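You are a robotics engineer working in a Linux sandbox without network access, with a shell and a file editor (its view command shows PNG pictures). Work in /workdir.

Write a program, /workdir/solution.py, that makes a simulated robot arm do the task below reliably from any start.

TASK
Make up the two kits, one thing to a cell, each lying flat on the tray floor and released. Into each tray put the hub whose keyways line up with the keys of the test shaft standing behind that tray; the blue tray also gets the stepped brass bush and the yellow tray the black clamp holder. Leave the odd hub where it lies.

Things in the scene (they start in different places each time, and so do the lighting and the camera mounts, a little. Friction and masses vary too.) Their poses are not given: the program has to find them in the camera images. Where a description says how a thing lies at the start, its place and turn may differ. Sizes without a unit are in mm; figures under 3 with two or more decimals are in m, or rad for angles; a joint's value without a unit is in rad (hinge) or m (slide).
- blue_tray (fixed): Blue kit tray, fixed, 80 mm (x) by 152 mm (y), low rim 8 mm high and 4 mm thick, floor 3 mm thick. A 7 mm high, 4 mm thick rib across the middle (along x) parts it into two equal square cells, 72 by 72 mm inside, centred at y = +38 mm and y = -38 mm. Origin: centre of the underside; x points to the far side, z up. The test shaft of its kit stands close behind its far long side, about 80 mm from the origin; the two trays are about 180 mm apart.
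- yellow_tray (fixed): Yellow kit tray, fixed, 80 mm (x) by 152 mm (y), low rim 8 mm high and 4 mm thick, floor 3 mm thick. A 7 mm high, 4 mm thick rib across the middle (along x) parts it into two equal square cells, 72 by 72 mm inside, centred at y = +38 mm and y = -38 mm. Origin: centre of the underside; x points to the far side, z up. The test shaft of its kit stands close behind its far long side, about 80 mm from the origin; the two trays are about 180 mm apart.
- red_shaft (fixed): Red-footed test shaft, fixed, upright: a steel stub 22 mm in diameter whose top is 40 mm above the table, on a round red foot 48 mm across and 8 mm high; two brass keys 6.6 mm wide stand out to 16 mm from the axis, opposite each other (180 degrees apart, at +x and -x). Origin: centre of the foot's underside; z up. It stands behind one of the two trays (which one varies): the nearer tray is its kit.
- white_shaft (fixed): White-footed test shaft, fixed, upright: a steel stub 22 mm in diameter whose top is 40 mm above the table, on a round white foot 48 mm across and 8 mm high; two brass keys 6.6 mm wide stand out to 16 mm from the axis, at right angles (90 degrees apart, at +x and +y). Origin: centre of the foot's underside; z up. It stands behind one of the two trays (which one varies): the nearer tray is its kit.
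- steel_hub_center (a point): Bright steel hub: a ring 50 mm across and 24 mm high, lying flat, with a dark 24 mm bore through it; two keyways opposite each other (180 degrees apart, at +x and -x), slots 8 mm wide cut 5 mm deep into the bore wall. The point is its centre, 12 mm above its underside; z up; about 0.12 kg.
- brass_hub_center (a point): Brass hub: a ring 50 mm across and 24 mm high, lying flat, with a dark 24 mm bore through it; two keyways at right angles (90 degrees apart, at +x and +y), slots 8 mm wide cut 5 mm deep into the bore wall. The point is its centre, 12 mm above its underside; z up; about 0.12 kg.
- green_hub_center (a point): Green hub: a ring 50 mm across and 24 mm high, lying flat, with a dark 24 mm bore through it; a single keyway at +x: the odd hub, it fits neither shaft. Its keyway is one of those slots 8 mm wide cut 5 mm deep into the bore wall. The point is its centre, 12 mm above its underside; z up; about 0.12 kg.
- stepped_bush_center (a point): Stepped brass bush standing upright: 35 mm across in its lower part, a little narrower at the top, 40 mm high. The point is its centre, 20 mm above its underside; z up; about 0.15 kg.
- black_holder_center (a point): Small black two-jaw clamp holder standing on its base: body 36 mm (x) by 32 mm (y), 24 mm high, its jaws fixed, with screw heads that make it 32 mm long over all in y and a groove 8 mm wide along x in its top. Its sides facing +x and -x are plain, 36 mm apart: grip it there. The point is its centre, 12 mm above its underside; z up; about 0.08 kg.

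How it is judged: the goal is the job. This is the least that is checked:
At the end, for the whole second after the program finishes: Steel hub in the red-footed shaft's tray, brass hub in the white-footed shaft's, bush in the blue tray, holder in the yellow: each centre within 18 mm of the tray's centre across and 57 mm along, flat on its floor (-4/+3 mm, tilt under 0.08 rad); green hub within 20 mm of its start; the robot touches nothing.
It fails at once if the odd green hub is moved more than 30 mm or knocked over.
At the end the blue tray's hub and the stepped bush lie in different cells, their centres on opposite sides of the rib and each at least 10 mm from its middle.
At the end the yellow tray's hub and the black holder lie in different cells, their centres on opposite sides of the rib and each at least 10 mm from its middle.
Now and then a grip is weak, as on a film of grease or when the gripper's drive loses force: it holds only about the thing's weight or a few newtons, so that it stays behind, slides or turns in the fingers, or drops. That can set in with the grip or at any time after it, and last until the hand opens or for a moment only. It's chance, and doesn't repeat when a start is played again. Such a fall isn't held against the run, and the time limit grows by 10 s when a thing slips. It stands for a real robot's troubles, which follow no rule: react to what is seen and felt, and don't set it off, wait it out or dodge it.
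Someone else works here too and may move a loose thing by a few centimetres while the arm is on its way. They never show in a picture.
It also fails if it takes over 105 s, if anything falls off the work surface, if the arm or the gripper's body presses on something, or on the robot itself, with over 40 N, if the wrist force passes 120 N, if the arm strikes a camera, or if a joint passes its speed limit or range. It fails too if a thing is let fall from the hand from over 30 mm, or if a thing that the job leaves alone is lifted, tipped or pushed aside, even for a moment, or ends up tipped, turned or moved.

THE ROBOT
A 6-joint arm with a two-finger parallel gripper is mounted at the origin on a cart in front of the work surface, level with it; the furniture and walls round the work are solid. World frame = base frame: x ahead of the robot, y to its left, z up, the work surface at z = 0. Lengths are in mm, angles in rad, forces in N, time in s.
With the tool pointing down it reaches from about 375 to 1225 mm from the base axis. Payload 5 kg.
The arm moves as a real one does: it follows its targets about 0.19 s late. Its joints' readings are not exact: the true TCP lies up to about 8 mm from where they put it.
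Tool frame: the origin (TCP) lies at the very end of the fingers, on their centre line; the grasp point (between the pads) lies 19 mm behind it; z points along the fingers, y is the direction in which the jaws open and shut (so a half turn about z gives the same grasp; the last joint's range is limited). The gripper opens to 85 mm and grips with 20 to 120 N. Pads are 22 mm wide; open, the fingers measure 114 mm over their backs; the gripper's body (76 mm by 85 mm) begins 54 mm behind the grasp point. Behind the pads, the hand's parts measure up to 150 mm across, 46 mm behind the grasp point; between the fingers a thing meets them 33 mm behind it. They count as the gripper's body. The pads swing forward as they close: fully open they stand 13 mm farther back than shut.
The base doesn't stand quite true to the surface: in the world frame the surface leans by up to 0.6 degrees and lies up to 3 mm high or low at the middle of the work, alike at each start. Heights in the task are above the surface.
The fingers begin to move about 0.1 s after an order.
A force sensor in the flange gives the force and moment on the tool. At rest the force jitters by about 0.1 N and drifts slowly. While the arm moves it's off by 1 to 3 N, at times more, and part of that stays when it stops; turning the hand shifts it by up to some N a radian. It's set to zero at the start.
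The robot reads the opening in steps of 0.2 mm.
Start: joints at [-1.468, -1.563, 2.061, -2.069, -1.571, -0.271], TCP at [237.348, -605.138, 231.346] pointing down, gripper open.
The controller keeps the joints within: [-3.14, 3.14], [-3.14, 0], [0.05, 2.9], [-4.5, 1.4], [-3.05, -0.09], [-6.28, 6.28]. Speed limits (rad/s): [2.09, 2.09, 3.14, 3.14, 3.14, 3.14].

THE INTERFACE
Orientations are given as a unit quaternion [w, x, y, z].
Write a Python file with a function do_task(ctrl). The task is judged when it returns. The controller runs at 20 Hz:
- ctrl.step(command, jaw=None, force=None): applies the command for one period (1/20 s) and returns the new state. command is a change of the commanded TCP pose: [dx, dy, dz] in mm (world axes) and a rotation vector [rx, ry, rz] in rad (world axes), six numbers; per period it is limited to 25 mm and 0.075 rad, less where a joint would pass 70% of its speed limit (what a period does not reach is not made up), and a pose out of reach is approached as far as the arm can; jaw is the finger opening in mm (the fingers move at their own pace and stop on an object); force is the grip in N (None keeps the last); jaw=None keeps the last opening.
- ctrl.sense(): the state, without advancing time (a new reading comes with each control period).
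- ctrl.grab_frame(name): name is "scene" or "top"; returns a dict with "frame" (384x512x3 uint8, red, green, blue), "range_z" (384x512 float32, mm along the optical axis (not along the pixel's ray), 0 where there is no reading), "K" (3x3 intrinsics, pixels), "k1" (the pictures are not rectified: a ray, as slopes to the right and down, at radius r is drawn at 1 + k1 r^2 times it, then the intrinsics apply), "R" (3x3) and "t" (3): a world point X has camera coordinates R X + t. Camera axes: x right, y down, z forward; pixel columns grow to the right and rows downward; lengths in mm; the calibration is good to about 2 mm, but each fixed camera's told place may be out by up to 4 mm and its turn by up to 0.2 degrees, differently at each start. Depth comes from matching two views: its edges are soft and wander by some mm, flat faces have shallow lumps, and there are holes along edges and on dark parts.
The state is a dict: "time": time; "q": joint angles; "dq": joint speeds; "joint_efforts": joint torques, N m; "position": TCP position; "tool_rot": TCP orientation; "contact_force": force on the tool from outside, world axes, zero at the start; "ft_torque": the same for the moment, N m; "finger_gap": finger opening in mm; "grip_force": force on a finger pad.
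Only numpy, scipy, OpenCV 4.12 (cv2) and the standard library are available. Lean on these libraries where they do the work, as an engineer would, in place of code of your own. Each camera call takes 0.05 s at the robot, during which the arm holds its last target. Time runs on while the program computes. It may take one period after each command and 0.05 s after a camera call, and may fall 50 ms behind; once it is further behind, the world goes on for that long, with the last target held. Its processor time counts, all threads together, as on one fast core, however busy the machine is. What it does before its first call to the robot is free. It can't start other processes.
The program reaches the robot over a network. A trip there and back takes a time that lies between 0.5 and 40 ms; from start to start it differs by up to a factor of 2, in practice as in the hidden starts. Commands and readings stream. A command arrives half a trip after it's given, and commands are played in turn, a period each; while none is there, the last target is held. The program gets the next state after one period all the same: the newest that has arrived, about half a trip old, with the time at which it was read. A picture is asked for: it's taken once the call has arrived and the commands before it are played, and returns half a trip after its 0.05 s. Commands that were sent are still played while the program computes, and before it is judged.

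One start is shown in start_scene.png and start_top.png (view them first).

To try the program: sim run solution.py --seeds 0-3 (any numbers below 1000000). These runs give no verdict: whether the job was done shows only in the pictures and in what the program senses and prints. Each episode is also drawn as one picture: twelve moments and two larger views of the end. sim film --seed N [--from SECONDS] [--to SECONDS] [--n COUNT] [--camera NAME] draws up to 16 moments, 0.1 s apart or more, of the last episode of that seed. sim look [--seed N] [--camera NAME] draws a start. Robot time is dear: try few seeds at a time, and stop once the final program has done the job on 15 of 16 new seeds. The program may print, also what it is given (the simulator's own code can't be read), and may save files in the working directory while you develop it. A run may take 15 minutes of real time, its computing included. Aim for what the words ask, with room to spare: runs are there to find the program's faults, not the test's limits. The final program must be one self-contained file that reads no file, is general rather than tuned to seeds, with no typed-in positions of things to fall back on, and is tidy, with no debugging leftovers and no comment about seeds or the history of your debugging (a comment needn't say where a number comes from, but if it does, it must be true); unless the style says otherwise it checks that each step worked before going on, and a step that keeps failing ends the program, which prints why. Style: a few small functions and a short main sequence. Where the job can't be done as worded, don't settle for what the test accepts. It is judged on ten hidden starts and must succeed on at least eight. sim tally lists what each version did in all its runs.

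View /workdir/start_scene.png

View /workdir/start_top.png

```bash
cd /workdir; ls -la; sim --help; sim run --help; nproc; python3 -V
```

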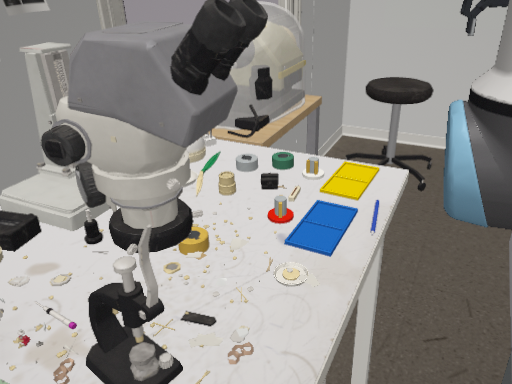

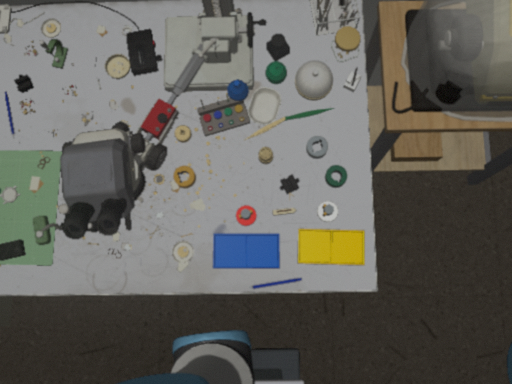

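```text
total 532
drwxr-xr-x  3 agent agent   4096 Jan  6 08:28 .
drwxr-xr-x 23 root  root    4096 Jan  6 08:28 ..
drwxr-xr-x  2 agent agent   4096 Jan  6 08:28 pics
-rw-r--r--  1 agent agent 251438 Jan  1  1970 start_scene.png
-rw-r--r--  1 agent agent 276675 Jan  1  1970 start_top.png
usage: sim [-h] {run,look,film,tally} ...

positional arguments:
  {run,look,film,tally}

options:
  -h, --help            show this help message and exit
usage: sim run [-h] [--seeds SEEDS] [--film] program

positional arguments:
  program

options:
  -h, --help     show this help message and exit
  --seeds SEEDS
  --film
4
Python 3.13.15
```

```bash
cd /workdir; sim look --help; sim film --help; sim tally; for s in 1 2 3; do sim look --seed $s; done; ls pics
cat > grab.py <<'E'
import pickle, numpy as np, time, os
def do_task(ctrl):
    s=ctrl.sense()
    fr={n:[ctrl.grab_frame(n) for _ in range(3)] for n in ("scene","top")}
    os.makedirs("data",exist_ok=True)
    k=len(os.listdir("data"))
    pickle.dump((s,fr),open(f"data/s{k}.pkl","wb"))
    print(k,s)
    for n in fr:
        f=fr[n][0]; print(n,f.keys(),f["K"],f["k1"],f["R"],-np.array(f["R"]).T@f["t"])
E
sim run grab.py --seeds 0-1; ls data
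```

```text
usage: sim look [-h] [--seed SEED] [--camera CAMERA]

options:
  -h, --help       show this help message and exit
  --seed SEED
  --camera CAMERA
usage: sim film [-h] [--seed SEED] [--from START] [--to STOP] [--n N]
                [--camera CAMERA]

options:
  -h, --help       show this help message and exit
  --seed SEED
  --from START
  --to STOP
  --n N
  --camera CAMERA
no runs yet
picture: /workdir/pics/look_1.png
picture: /workdir/pics/look_2.png
picture: /workdir/pics/look_3.png
look_1.png
look_2.png
look_3.png
seed 0: ran (1.66 s)
  peaks (forces smoothed over 0.04 s; joint_speed as a share of its limit): {'wrist_N': 0.04, 'joint_speed': 0.0}
  printed:
    1 {'time': 0.0, 'q': array([-1.46800443, -1.5633022 ,  2.06120814, -2.0687984 , -1.57079999,
           -0.27101137]), 'dq': array([ 3.48264533e-04, -2.45192643e-04, -4.38225200e-04, -7.77991335e-04,
           -9.39690143e-04, -6.61012597e-06]), 'joint_efforts': array([-2.71086999e-03, -4.19807347e+01, -4.13533690e+01, -4.10983339e+00,
            4.08428079e-03,  2.12067353e-03]), 'position': array([ 237.34508014, -605.13347588,  231.34227412]), 'tool_rot': array([ 3.79068494e-05,  8.26183604e-01, -5.63400968e-01,  2.96129208e-05]), 'contact_force': array([0., 0., 0.]), 'ft_torque': array([-5.82390398e-05, -8.19441896e-04,  4.95688925e-04]), 'grip_force': 0.0, 'finger_gap': 85.434}
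    scene dict_keys(['frame', 'range_z', 'K', 'k1', 'R', 't']) [[435.6395258    0.         264.44248231]
     [  0.         435.6395258  184.23457813]
     [  0.           0.           1.        ]] 0.05530989628337525 [[-0.91176155 -0.41018357 -0.02098376]
     [-0.16641519  0.41565294 -0.89416923]
     [ 0.37549548 -0.81177711 -0.44723715]] [235.60157261 579.15412274 418.53506973]
    top dict_keys(['frame', 'range_z', 'K', 'k1', 'R', 't']) [[591.43063374   0.         260.75648553]
     [  0.         591.43063374 191.29381568]
     [  0.           0.           1.        ]] -0.06701782643392803 [[ 0.00401381 -0.99999065 -0.00160765]
     [-0.98413056 -0.00366493 -0.17740803]
     [ 0.17740048  0.00229422 -0.98413607]] [ 347.89056117  -74.24420356 1340.29668511]
seed 1: ran (1.65 s)
  peaks (forces smoothed over 0.04 s; joint_speed as a share of its limit): {'wrist_N': 0.04, 'joint_speed': 0.0}
  printed:
    0 {'time': 0.0, 'q': array([-1.46799912, -1.56329734,  2.06120074, -2.06880369, -1.57079849,
           -0.27099733]), 'dq': array([-0.00015018,  0.00010618, -0.00033192, -0.000508  ,  0.00044733,
            0.00062231]), 'joint_efforts': array([-1.55841185e-03, -4.19877036e+01, -4.13507387e+01, -4.10904415e+00,
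            9.95695100e-03,  4.94388079e-03]), 'position': array([ 237.34933617, -605.13808373,  231.34446472]), 'tool_rot': array([ 4.04117220e-05,  8.26181143e-01, -5.63404576e-01,  3.27106394e-05]), 'contact_force': array([0., 0., 0.]), 'ft_torque': array([0.0094978 , 0.0063315 , 0.00357887]), 'grip_force': 0.0, 'finger_gap': 85.434}
    scene dict_keys(['frame', 'range_z', 'K', 'k1', 'R', 't']) [[435.6395258    0.         264.44248231]
     [  0.         435.6395258  184.23457813]
     [  0.           0.           1.        ]] 0.05530989628337525 [[-0.89109653 -0.45380838 -0.00221803]
     [-0.20544499  0.40775943 -0.88967668]
     [ 0.40464716 -0.79233213 -0.45658567]] [250.92505096 596.93604256 423.13346219]
    top dict_keys(['frame', 'range_z', 'K', 'k1', 'R', 't']) [[591.43063374   0.         260.75648553]
     [  0.         591.43063374 191.29381568]
     [  0.           0.           1.        ]] -0.06701782643392803 [[-0.01914875 -0.99981614  0.00100179]
     [-0.98803857  0.01876982 -0.15306035]
     [ 0.15301341 -0.00392073 -0.98821633]] [ 350.12913476  -85.67784566 1337.34566818]
2 run
s0.pkl
s1.pkl
```

View /workdir/pics/look_1.png

View /workdir/pics/look_2.png

View /workdir/pics/look_3.png

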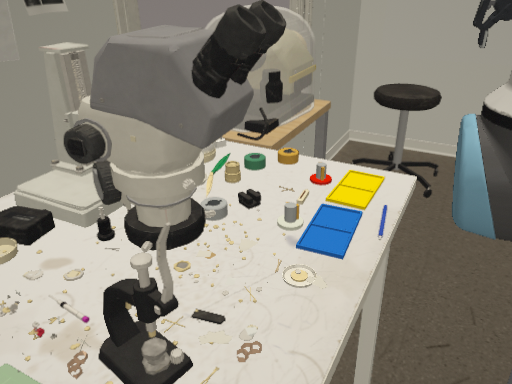

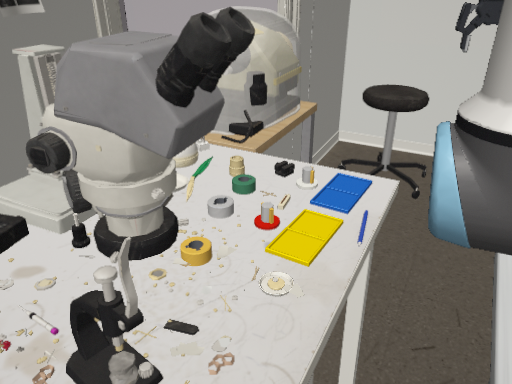

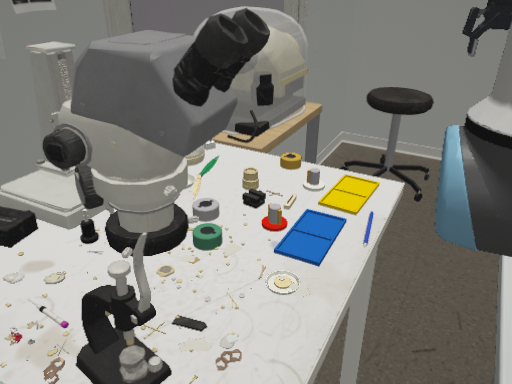

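```bash
cd /workdir; rm -r data; cat > grab.py <<'E'
import pickle, numpy as np, time, os
def do_task(ctrl):
    s=ctrl.sense()
    fr={n:[ctrl.grab_frame(n) for _ in range(4)] for n in ("scene","top")}
    os.makedirs("data",exist_ok=True)
    k=int(fr["top"][0]["frame"].sum())
    pickle.dump((s,fr),open(f"data/t{k}.pkl","wb"))
    print("file",k)
E
sim run grab.py --seeds 0-11 > g.log; python3 - <<'E'
import re,os
t=open('g.log').read()
for s,k in zip(re.findall(r'seed (\d+)',t),re.findall(r'file (\d+)',t)): os.rename(f'data/t{k}.pkl',f'data/s{s}.pkl')
E
ls data
cat > v.py <<'E'
import pickle,numpy as np,cv2
def load(s): return pickle.load(open(f'data/s{s}.pkl','rb'))[1]
def cloud(f):
    K=np.array(f['K']);v,u=np.mgrid[:384,:512]
    d=np.stack([(u-K[0,2])/K[0,0],(v-K[1,2])/K[1,1]],-1);r=d.copy()
    for _ in range(5): r=d/(1+f['k1']*(r**2).sum(-1,keepdims=True))
    P=np.dstack([r,np.ones((384,512))])*f['range_z'][...,None]
    return (P-f['t'])@np.array(f['R'])
if __name__=='__main__':
  rows=[]
  for s in range(12):
    f=load(s)['top'][0]
    rows.append(cv2.resize(f['frame'][90:310,130:410,::-1],None,fx=1.7,fy=1.7,interpolation=cv2.INTER_CUBIC))
  cv2.imwrite('pics/a.png',np.vstack([np.hstack(rows[i:i+4]) for i in (0,4,8)]))
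  out=[]
  for n,sl in (('top',np.s_[90:310,130:410]),('scene',np.s_[100:320,140:420])):
    f=load(0)[n][0];P=cloud(f)
    h=cv2.applyColorMap(np.clip((P[...,2]+10)*4,0,255).astype('u1'),cv2.COLORMAP_TURBO);h[f['range_z']==0]=0
    out.append(np.hstack([cv2.resize(x[sl],None,fx=3,fy=3,interpolation=cv2.INTER_NEAREST) for x in (f['frame'][...,::-1],h)]))
  cv2.imwrite('pics/b.png',np.vstack(out))
E
python3 v.py
```

View /workdir/pics/a.png

View /workdir/pics/b.png

```text
s0.pkl
s1.pkl
s10.pkl
s11.pkl
s2.pkl
s3.pkl
s4.pkl
s5.pkl
s6.pkl
s7.pkl
s8.pkl
s9.pkl
```

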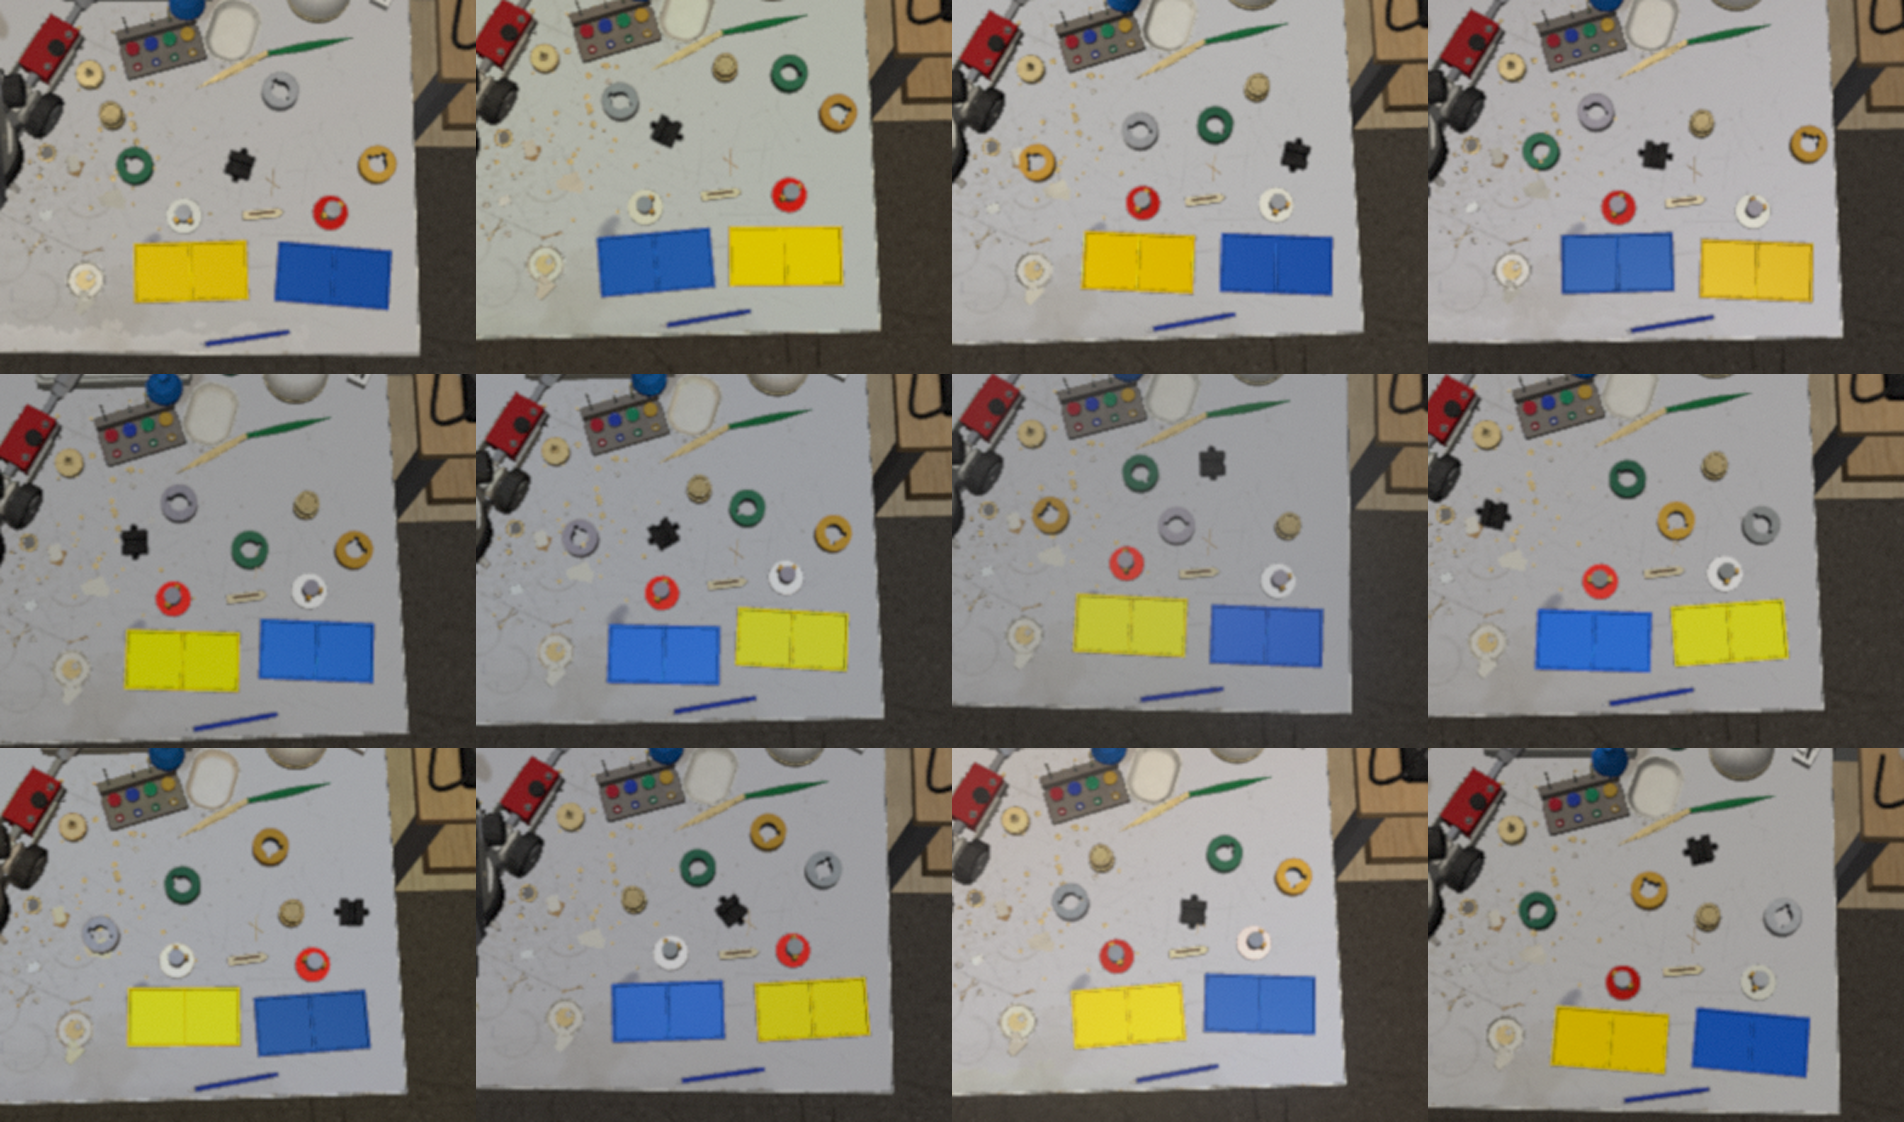

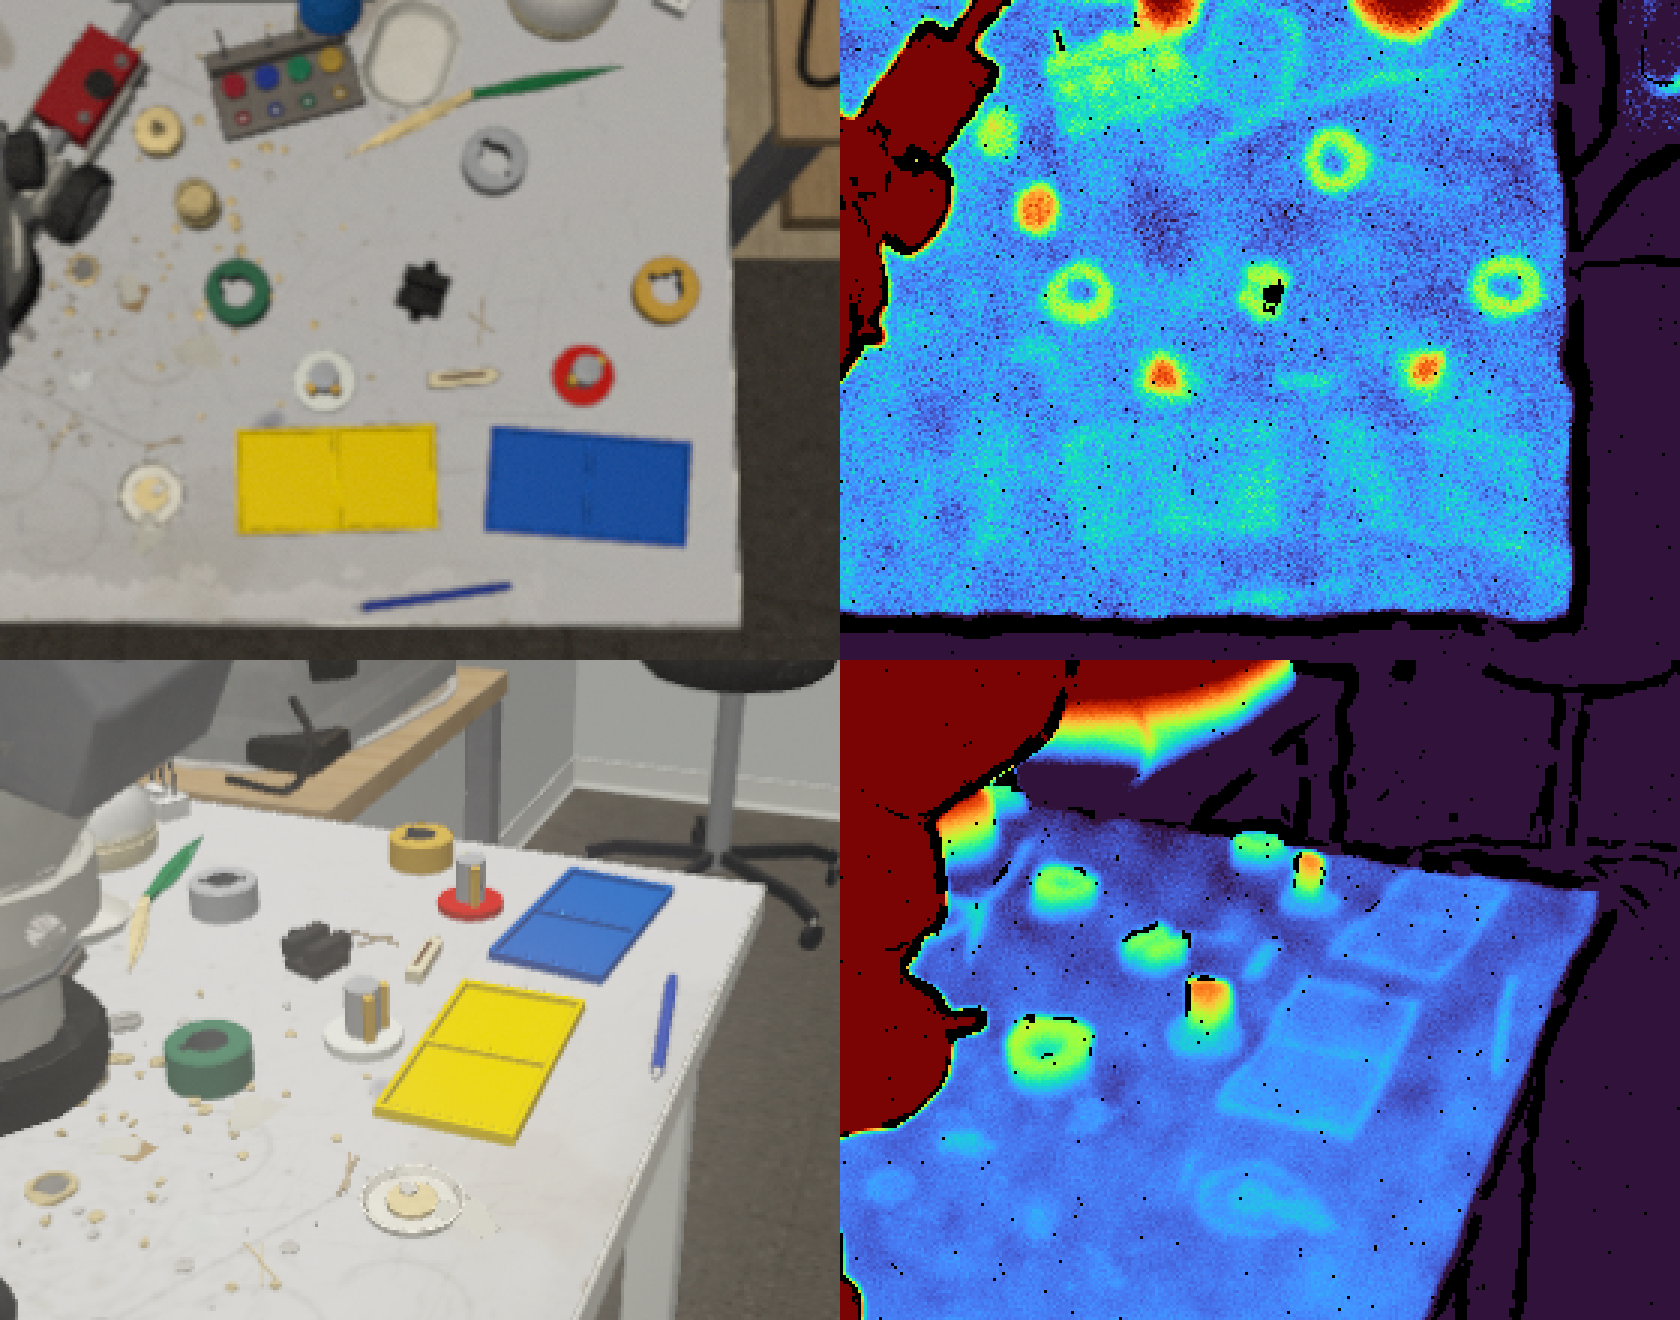

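```bash
cd /workdir; python3 -c "import matplotlib; print(matplotlib.__version__)"; cat > v2.py <<'E'
from v import *
fr=load(0)
ims=[]
for names in (('top',),('scene',)):
  H=np.full((450,500),-20.)
  for n in names:
    for f in fr[n]:
      P=cloud(f)[f['range_z']>0]
      i=((1150-P[:,0])/2).astype(int);j=((450-P[:,1])/2).astype(int)
      ok=(i>=0)&(i<450)&(j>=0)&(j<500)
      np.maximum.at(H,(i[ok],j[ok]),P[ok,2])
  H=cv2.dilate(H,np.ones((2,2)))
  im=cv2.resize(cv2.applyColorMap(np.clip((H+20)/2,0,255).astype('u1'),cv2.COLORMAP_TURBO),None,fx=2,fy=2,interpolation=0)
  for x in range(300,1150,100): cv2.line(im,(0,1150-x),(1000,1150-x),(200,200,200),1);cv2.putText(im,str(x),(0,1150-x),0,.5,(255,255,255))
  for y in range(-500,450,100): cv2.line(im,(450-y,0),(450-y,900),(200,200,200),1);cv2.putText(im,str(y),(450-y,890),0,.5,(255,255,255))
  ims.append(im)
  np.set_printoptions(linewidth=200)
  print(H[100:330,100:250].reshape(23,10,15,10).max((1,3)).astype(int))
cv2.imwrite('pics/a.png',np.hstack(ims))
for s in range(12):
  fr=load(s);o=[]
  for n in ('top','scene'):
    Ps=[cloud(f) for f in fr[n]];P=Ps[0]
    m=(P[...,0]>420)&(P[...,0]<760)&(P[...,1]>-330)&(P[...,1]<200)&(abs(P[...,2])<15)
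    Q=P[m]
    for _ in range(4):
      A=np.c_[Q[:,0]-600,Q[:,1]+100,np.ones(len(Q))];c=np.linalg.lstsq(A,Q[:,2],rcond=None)[0];r=Q[:,2]-A@c;Q=Q[abs(r)<2*r.std()]
    o+=[c.round(4),r.std().round(2),np.median(abs(Ps[0]-Ps[1])[m][:,2]).round(2)]
  print(s,*o, np.abs(fr['top'][0]['frame'].astype(int)-fr['top'][1]['frame']).mean())
E
python3 v2.py
```

View /workdir/pics/a.png

```text
[[ 43  43  42  42  33  55  53  52  54 155 231 232 232 212 133]
 [ 40  42  43  41  37  54  52  52  76 155 177 175 177 178 143]
 [ 38  42  43  43  35  53  51  57 110 131 176 176 175 175  55]
 [ 43  43  41  42  36  51  53  86 121 144 178 178 170 150  49]
 [ 15  13  11  11  41  49  63 111 136 163 181 178 161  48  51]
 [ 13  13  10   8  37  51  89 127 146 160 184  50  62  68  57]
 [  9  13  11  21  25  53 113 141 145 139  41  46  69  77  61]
 [  7  11  12  37  64  52 125 146 144  28  26  27  55  63  53]
 [ 10  12  35  51 109 112 128 139  22  30  27  31  30  28  20]
 [ 46  25  58 100 139 151 148  79  25  26  26  26  26  26  19]
 [ 99  65  80 130 152 155 158 137  17  20  21  22  23  22  18]
 [147 153 117 149 158 171 171 137  17  19  21  17  14  13  12]
 [181 199 192 153 158 172 171  24  15   8  10  11   9  13  13]
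 [229 234 235 208 208 158 119  29  39  38  11  13   8  11  11]
 [284 288 293 289 261 170 163  31  45  44  11   7   7   7   8]
 [303 311 314 311 275 197 191  27  44  42  12   7   8   7   9]
 [345 348 352 351 335 201 195  11   8  26  27  22  12   7  11]
 [364 365 366 367 357 195  15   9  18  29  27  27  10  13  12]
 [366 367 368 367 359  13  11   9  20  28  29  29  12  14  11]
 [370 368 366 366 358  16  11  14  15  16  16  10  13  16  11]
 [367 366 365 365 360  11  13  14  14  19  12  10  30  45  30]
 [366 364 363 363 359  12  13  10   9  12  11  11  35  46  43]
 [367 361 365 370 361   9  11  10  11  11  12  12  12  14  13]]
[[-20 -20 -20 -20  31  39  40  40 152 187 279 281 281 289 292]
 [-20 -20 -20  32  30  40 116 156 176 202 227 281 282 281 -20]
 [-20 -20  33  34  32  42 166 176 192 213 280 285 298 308 305]
 [-20  31  33  33  33  43 174 194 220 242 280 -20 -20 309 -20]
 [  0  21  26   0  32 115 190 220 236 286 305 305 312 313 315]
 [  1   1   0   0 154 203 224 234 261 -20 -20 316 317 318 315]
 [  0   1   2 193 194 222 240 295  25 320 319 -20 320 -20 -20]
 [  1   1 167 167 224 244 279 271 312 320 323 -20 -20 -20 -20]
 [  2   0 211 229 228 273 302 327 -20 -20 326 -20 -20 -20 -20]
 [  3 186 225 237 258  46  51 327 332 331 -20 -20 -20 -20 -20]
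 [209 224 258 286 286 324 333 333 333 332 -20 -20 -20  13  21]
 [231 254 270 293  89 336 337 -20 -20 -20 -20 -20  31  34  97]
 [260 275 302 296 340 341 340 -20 -20 -20 -20  32  87 117  96]
 [281 310 323 342 341 343 -20 -20 -20 -20  71 129 129   0 342]
 [306 301 346 345 347  10 -20 -20  82  62  94 128   9   1 153]
 [339 349 350 351  28  19   8  96 151 158 145  23   8   3 369]
 [353 353 354 351 354  28  94 166 151 151 354 365  13   5 371]
 [357 357 358 357 356 354 177 348 345 363 186  23 210 264 288]
 [360 360 360 359 356 355 352 348  16 363 210 375 373   2   0]
 [361 361 360 359 357 356 220 374   4 379 235 373 295 365 370]
 [362 361 360 360 357 223 377 379 380 308 309   0 370 329 340]
 [360 360 360 358 372 248 383 379 380 378 375 367 347  40  37]
 [363 373 383 380 315 383 383 379 381 374 367   3   8  29  28]]
0 [-0.0123  0.0035  2.1748] 3.0 2.9 [-0.0124  0.006  -2.362 ] 1.61 1.01 1.3969896104600694
1 [-0.0077  0.0066 -2.604 ] 2.96 2.82 [-0.0113  0.0051 -3.6214] 1.65 0.98 1.3960232204861112
2 [-0.0091  0.0053  4.0639] 2.9 2.95 [-0.0119  0.0058 -3.445 ] 1.66 1.0 1.3538021511501737
3 [-8.3000e-03  1.3000e-03  8.9405e+00] 2.79 2.85 [-0.0096 -0.      2.37  ] 1.56 1.03 1.3955552842881944
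4 [-0.0093  0.0051  2.3684] 2.93 2.84 [-0.0164  0.0024  2.2593] 1.65 1.02 1.4321170383029513
5 [-1.0100e-02  2.8000e-03 -2.8137e+00] 3.16 3.05 [-1.2400e-02  8.0000e-04  3.2828e+00] 1.7 0.99 1.4204491509331598
6 [-0.0044  0.0021 -0.7005] 3.12 2.99 [-0.0113  0.0037  2.7946] 1.7 1.03 1.388490464952257
7 [-0.0057  0.0044  2.0146] 2.97 2.88 [-0.0088  0.0013  0.3053] 1.75 0.99 1.4043460422092013
8 [-1.2100e-02  3.4000e-03  5.8454e+00] 2.96 2.99 [-1.100e-02  5.000e-04  4.087e+00] 1.7 1.02 1.4109853108723958
9 [-4.9000e-03  2.0000e-03  7.0309e+00] 2.87 2.94 [-0.011   0.0044 -3.8536] 1.68 1.01 1.4095713297526042
10 [-0.009   0.0068  1.7461] 2.98 3.0 [-0.0128  0.0017  0.982 ] 1.55 0.95 1.3229115804036458
11 [-0.0127  0.0018 -1.285 ] 3.05 2.9 [-0.0139  0.0027  1.452 ] 1.66 1.03 1.4108191596137152
Traceback (most recent call last):
  File "<string>", line 1, in <module>
    import matplotlib; print(matplotlib.__version__)
    ^^^^^^^^^^^^^^^^^
ModuleNotFoundError: No module named 'matplotlib'
```

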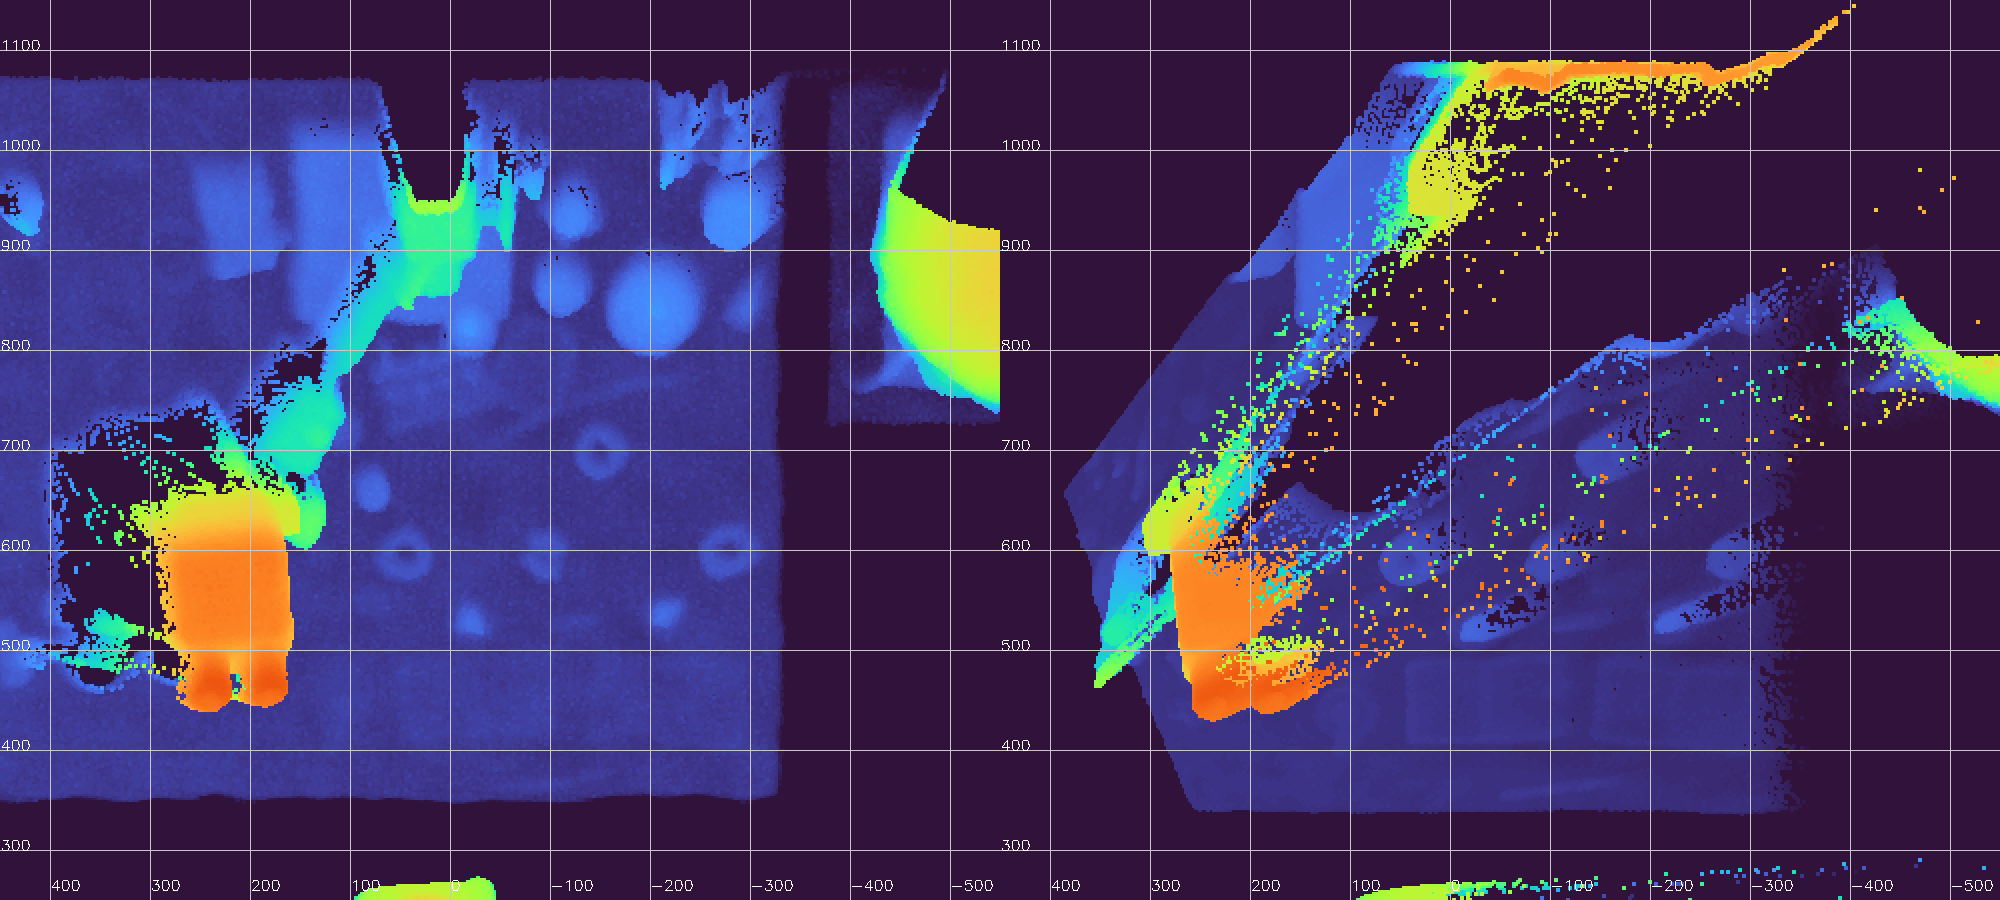

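```bash
cd /workdir; cat > v3.py <<'E'
from v import *
def proj(f,X):
    c=X@np.array(f['R']).T+f['t'];r=c[...,:2]/c[...,2:];r=r*(1+f['k1']*(r**2).sum(-1,keepdims=True));K=np.array(f['K'])
    return (r*K[0,0]+K[:2,2]).astype('f4')
if __name__=='__main__':
  T=[]
  for s in range(12):
    fr=load(s)['top'];f=fr[0];im=np.mean([g['frame'] for g in fr],0).astype('f4')
    P=cloud(f);m=(im.max(2)<70).astype('u1')
    n,l,st,c=cv2.connectedComponentsWithStats(m)
    for i in range(1,n):
      if 150<st[i,4]<400:
        p=np.median(P[(l==i)&(f['range_z']>0)],0)
        if 520<p[0]<760 and -320<p[1]<120:
          a,b=np.mgrid[40:-40:-.25,40:-40:-.25];uv=proj(f,np.dstack([a+p[0],b+p[1],a*0+p[2]]))
          o=cv2.remap(im,uv,None,cv2.INTER_CUBIC);o=(np.clip(o/200,0,1)**.55*255).astype('u1')
          for k in range(0,320,40): o[k,::4]=(255,0,0);o[::4,k]=(255,0,0)
          T.append(o[...,::-1]);print(s,p.round(),st[i,4],(f['range_z'][l==i]==0).mean())
  T+= [T[0]*0]*12
  cv2.imwrite('pics/a.png',np.vstack([np.hstack(T[i:i+4]) for i in (0,4,8)]))
E
python3 v3.py
cat > exp1.py <<'E'
import pickle, numpy as np
from scipy.spatial.transform import Rotation as Ro
def do_task(ctrl):
    s=ctrl.sense(); C={'p':np.array(s['position']),'R':Ro.from_quat(np.roll(s['tool_rot'],-1))}
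    log=[];shots=[]
    def step(d,**k):
        s=ctrl.step(d,**k);log.append((s,C['p'].copy()));return s
    def move(p,R,v=350,**k):
        dp=np.array(p)-C['p'];dr=(R*C['R'].inv()).as_rotvec()
        n=int(max(np.linalg.norm(dp)/v,np.linalg.norm(dr)/.9,.2)*1.5*20)+1
        u=np.linspace(0,1,n+1);u=np.diff(u*u*(3-2*u))
        for w in u:
            C['p']=C['p']+dp*w;step(np.r_[dp*w,dr*w],**k)
        C['R']=R
        for _ in range(10): s=step(np.zeros(6))
        print(round(s['time'],2),(s['position']-C['p']).round(2),s['q'].round(2),s['contact_force'].round(1),s['finger_gap'])
    def shot(): shots.append((ctrl.sense(),{n:ctrl.grab_frame(n) for n in('top','scene')}))
    down=lambda y:Ro.from_euler('z',y)*Ro.from_euler('x',np.pi)
    shot()
    move([450,-250,130],down(-1.2));shot()
    move([594,-200,100],down(-np.pi/2));shot()
    move([594,-95,100],down(-np.pi/2));shot()
    move([594,-95,100],down(0));shot()
    move([450,-95,70],Ro.from_euler('x',.6)*down(-np.pi/2));shot()
    move([450,-95,70],Ro.from_euler('x',.6)*down(-np.pi/2),jaw=0);shot()
    move([450,-70,70],Ro.from_euler('x',.6)*down(0));shot()
    move([450,-70,25],down(-np.pi/2));shot()
    f0=ctrl.sense()['contact_force']
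    for i in range(90):
        C['p'][2]-=.5;s=step([0,0,-.5,0,0,0])
        if s['contact_force'][2]-f0[2]>4:break
    for k in range(8):
        print(s['time'],s['position'][2],C['p'][2],s['contact_force']-f0);s=step(np.zeros(6))
    move([450,-70,60],down(-np.pi/2))
    pickle.dump((shots,log),open('exp1.pkl','wb'))
E
sim run exp1.py --seeds 0
python3 - <<'E'
from v import *
sh,log=pickle.load(open('exp1.pkl','rb'))
for n,sl,o in(('top',np.s_[110:340,160:460],'b'),('scene',np.s_[60:290,170:470],'c')):
  T=[cv2.resize(f[n]['frame'][sl][...,::-1],None,fx=2,fy=2,interpolation=cv2.INTER_CUBIC) for s,f in sh]
  cv2.imwrite(f'pics/{o}.png',np.vstack([np.hstack(T[i:i+3]) for i in (0,3,6)]))
E
```

View /workdir/pics/a.png

View /workdir/pics/b.png

View /workdir/pics/c.png

```text
0 [599. -90.  19.] 209 0.22966507177033493
1 [613. -47.  15.] 209 0.09090909090909091
2 [ 588. -249.   21.] 200 0.06
3 [591. -88.  26.] 192 0.11979166666666667
4 [601.  27.  22.] 217 0.06912442396313365
5 [597. -39.  16.] 204 0.07352941176470588
6 [ 681. -140.   18.] 190 0.0
7 [607. 102.  20.] 220 0.06818181818181818
8 [ 587. -269.   22.] 208 0.004807692307692308
9 [ 586. -116.   26.] 208 0.23557692307692307
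10 [ 583. -130.   20.] 172 0.0
11 [ 687. -145.   13.] 212 0.12735849056603774
seed 0: stopped at 21.48 s: the force at the wrist passed 120 N (21.48 s)
  peaks (forces smoothed over 0.04 s; joint_speed as a share of its limit): {'wrist_N': 120.67, 'joint_speed': 0.38}
  printed:
    2.47 [-0.05 -0.08  0.03] [-0.85 -1.69  2.39 -2.28 -1.57  0.35] [-0.5  0.3 -0.5] 85.434
    3.79 [-0.21 -0.08  0.04] [-0.61 -1.45  2.22 -2.35 -1.57  0.96] [ 1.6 -0.8 -0.5] 85.434
    4.92 [ 0.01 -0.24  0.01] [-0.45 -1.49  2.27 -2.35 -1.57  1.12] [ 1.9 -0.6 -0.3] 85.434
    8.19 [ 0. -0.  0.] [-0.45 -1.49  2.27 -2.35 -1.57 -0.45] [-5.7 -2.4  0.2] 85.434
    11.61 [0.02 0.   0.  ] [-0.86 -1.56  2.41 -1.94 -1.2   0.61] [ 1.5 -1.   2.3] 85.434
    12.58 [ 0. -0.  0.] [-0.86 -1.56  2.41 -1.94 -1.2   0.61] [ 1.9 -0.9  2.3] 0.0
    15.86 [ 0.01 -0.01  0.  ] [-0.83 -1.58  2.43 -1.96 -1.18 -0.92] [-5.8 -2.9  1.3] 0.0
    19.28 [ 0.01 -0.    0.01] [-0.55 -1.59  2.58 -2.57 -1.57  1.02] [ 1.9 -0.8 -0.1] 0.0
    21.35 7.5856906320266315 5.499999999999986 [-19.64070826  11.49852554  50.50755815]
    21.4 7.401962964008531 5.499999999999986 [-34.27538352  19.42453297  86.08446774]
    21.45 7.272192124840073 5.499999999999986 [-45.89962894  24.94632946 112.65827649]
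seed 0 drawn, picture: /workdir/pics/film_15_0.png
1 run
Traceback (most recent call last):
  File "<stdin>", line 2, in <module>
FileNotFoundError: [Errno 2] No such file or directory: 'exp1.pkl'
```

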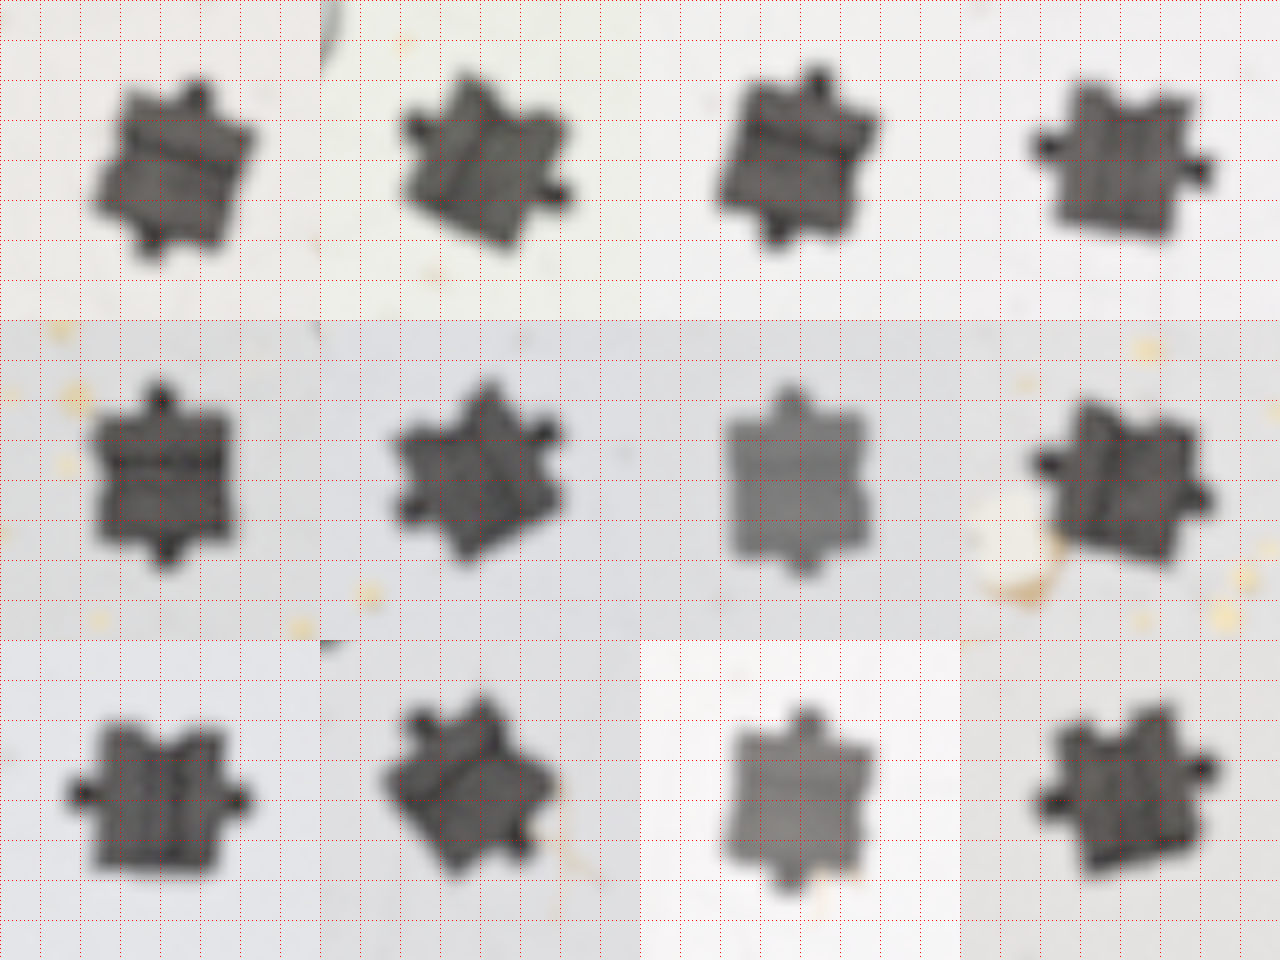

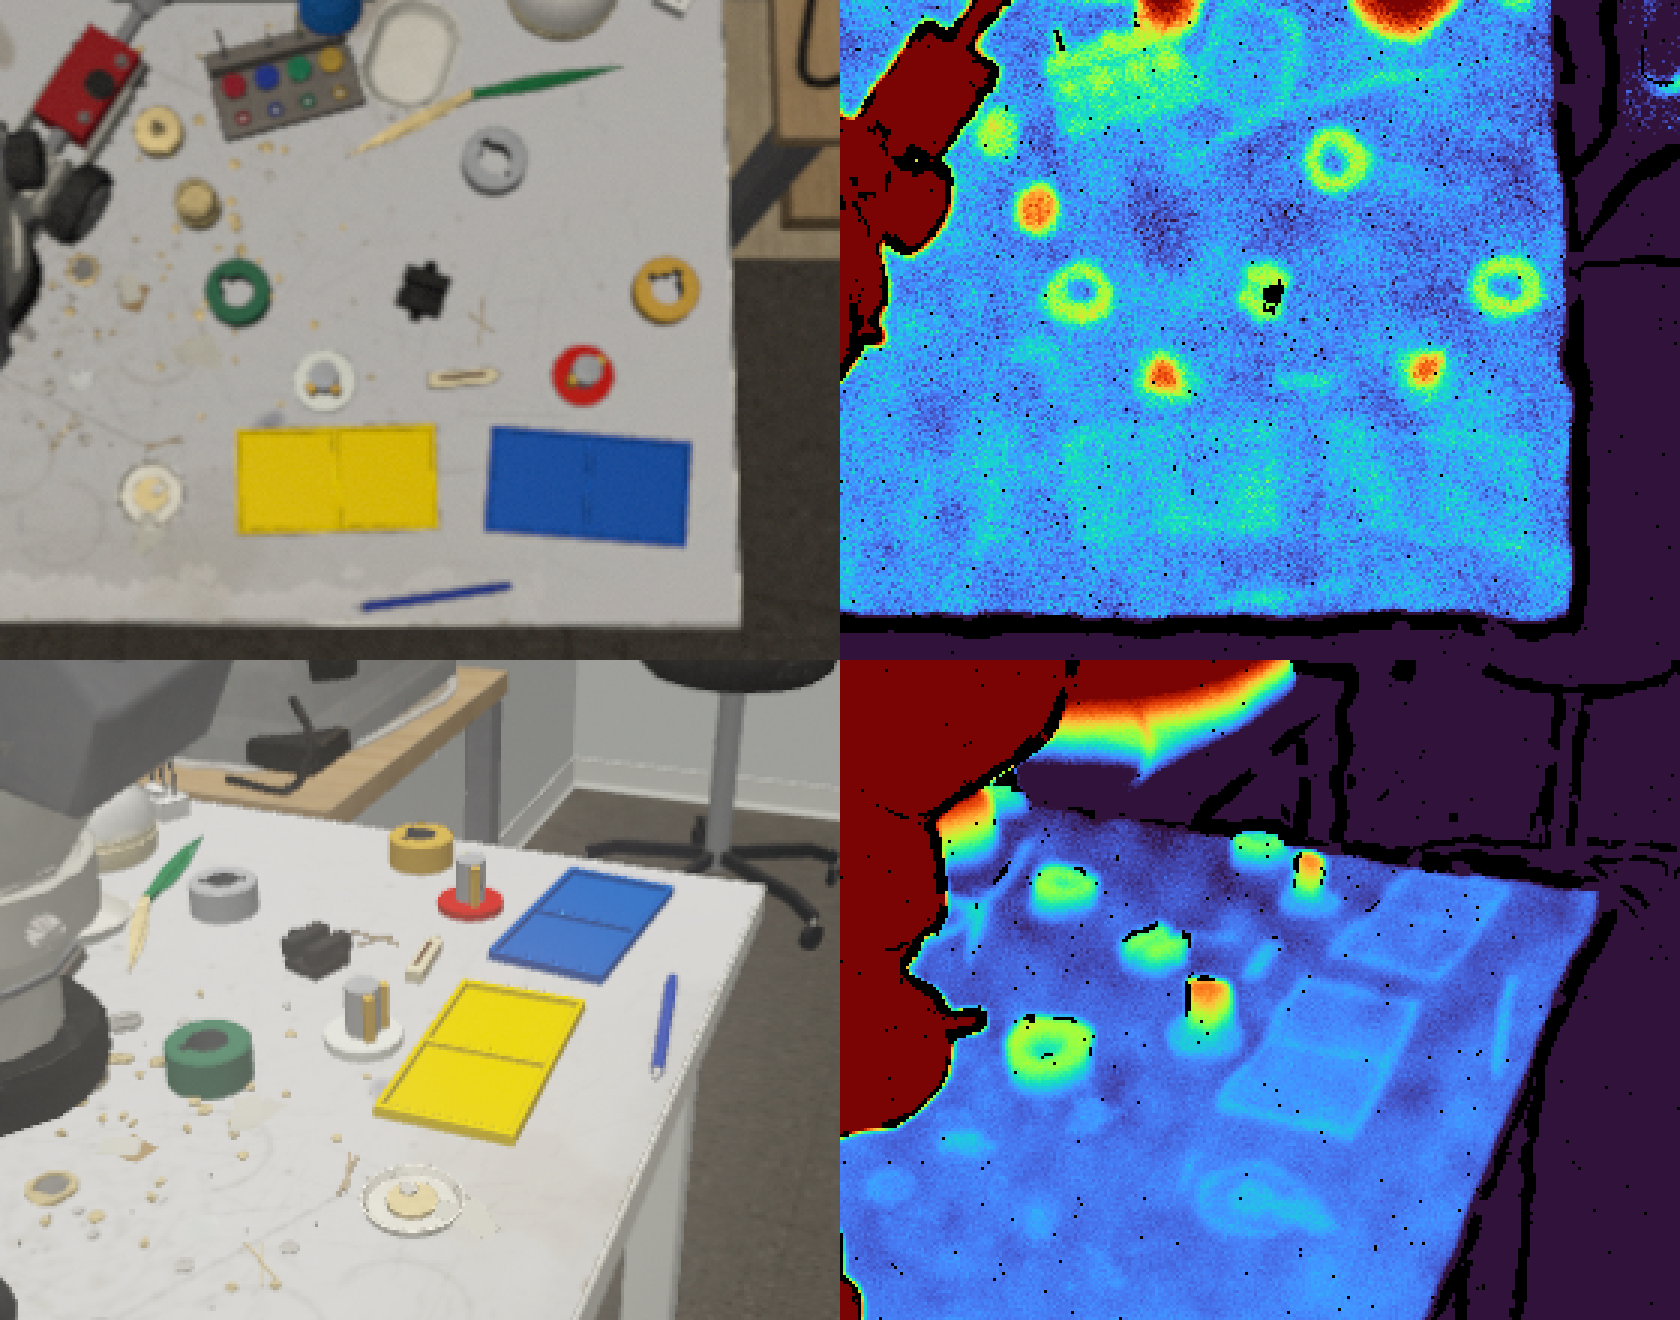

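```text
The path /workdir/pics/c.png does not exist. Please provide a valid path.
```

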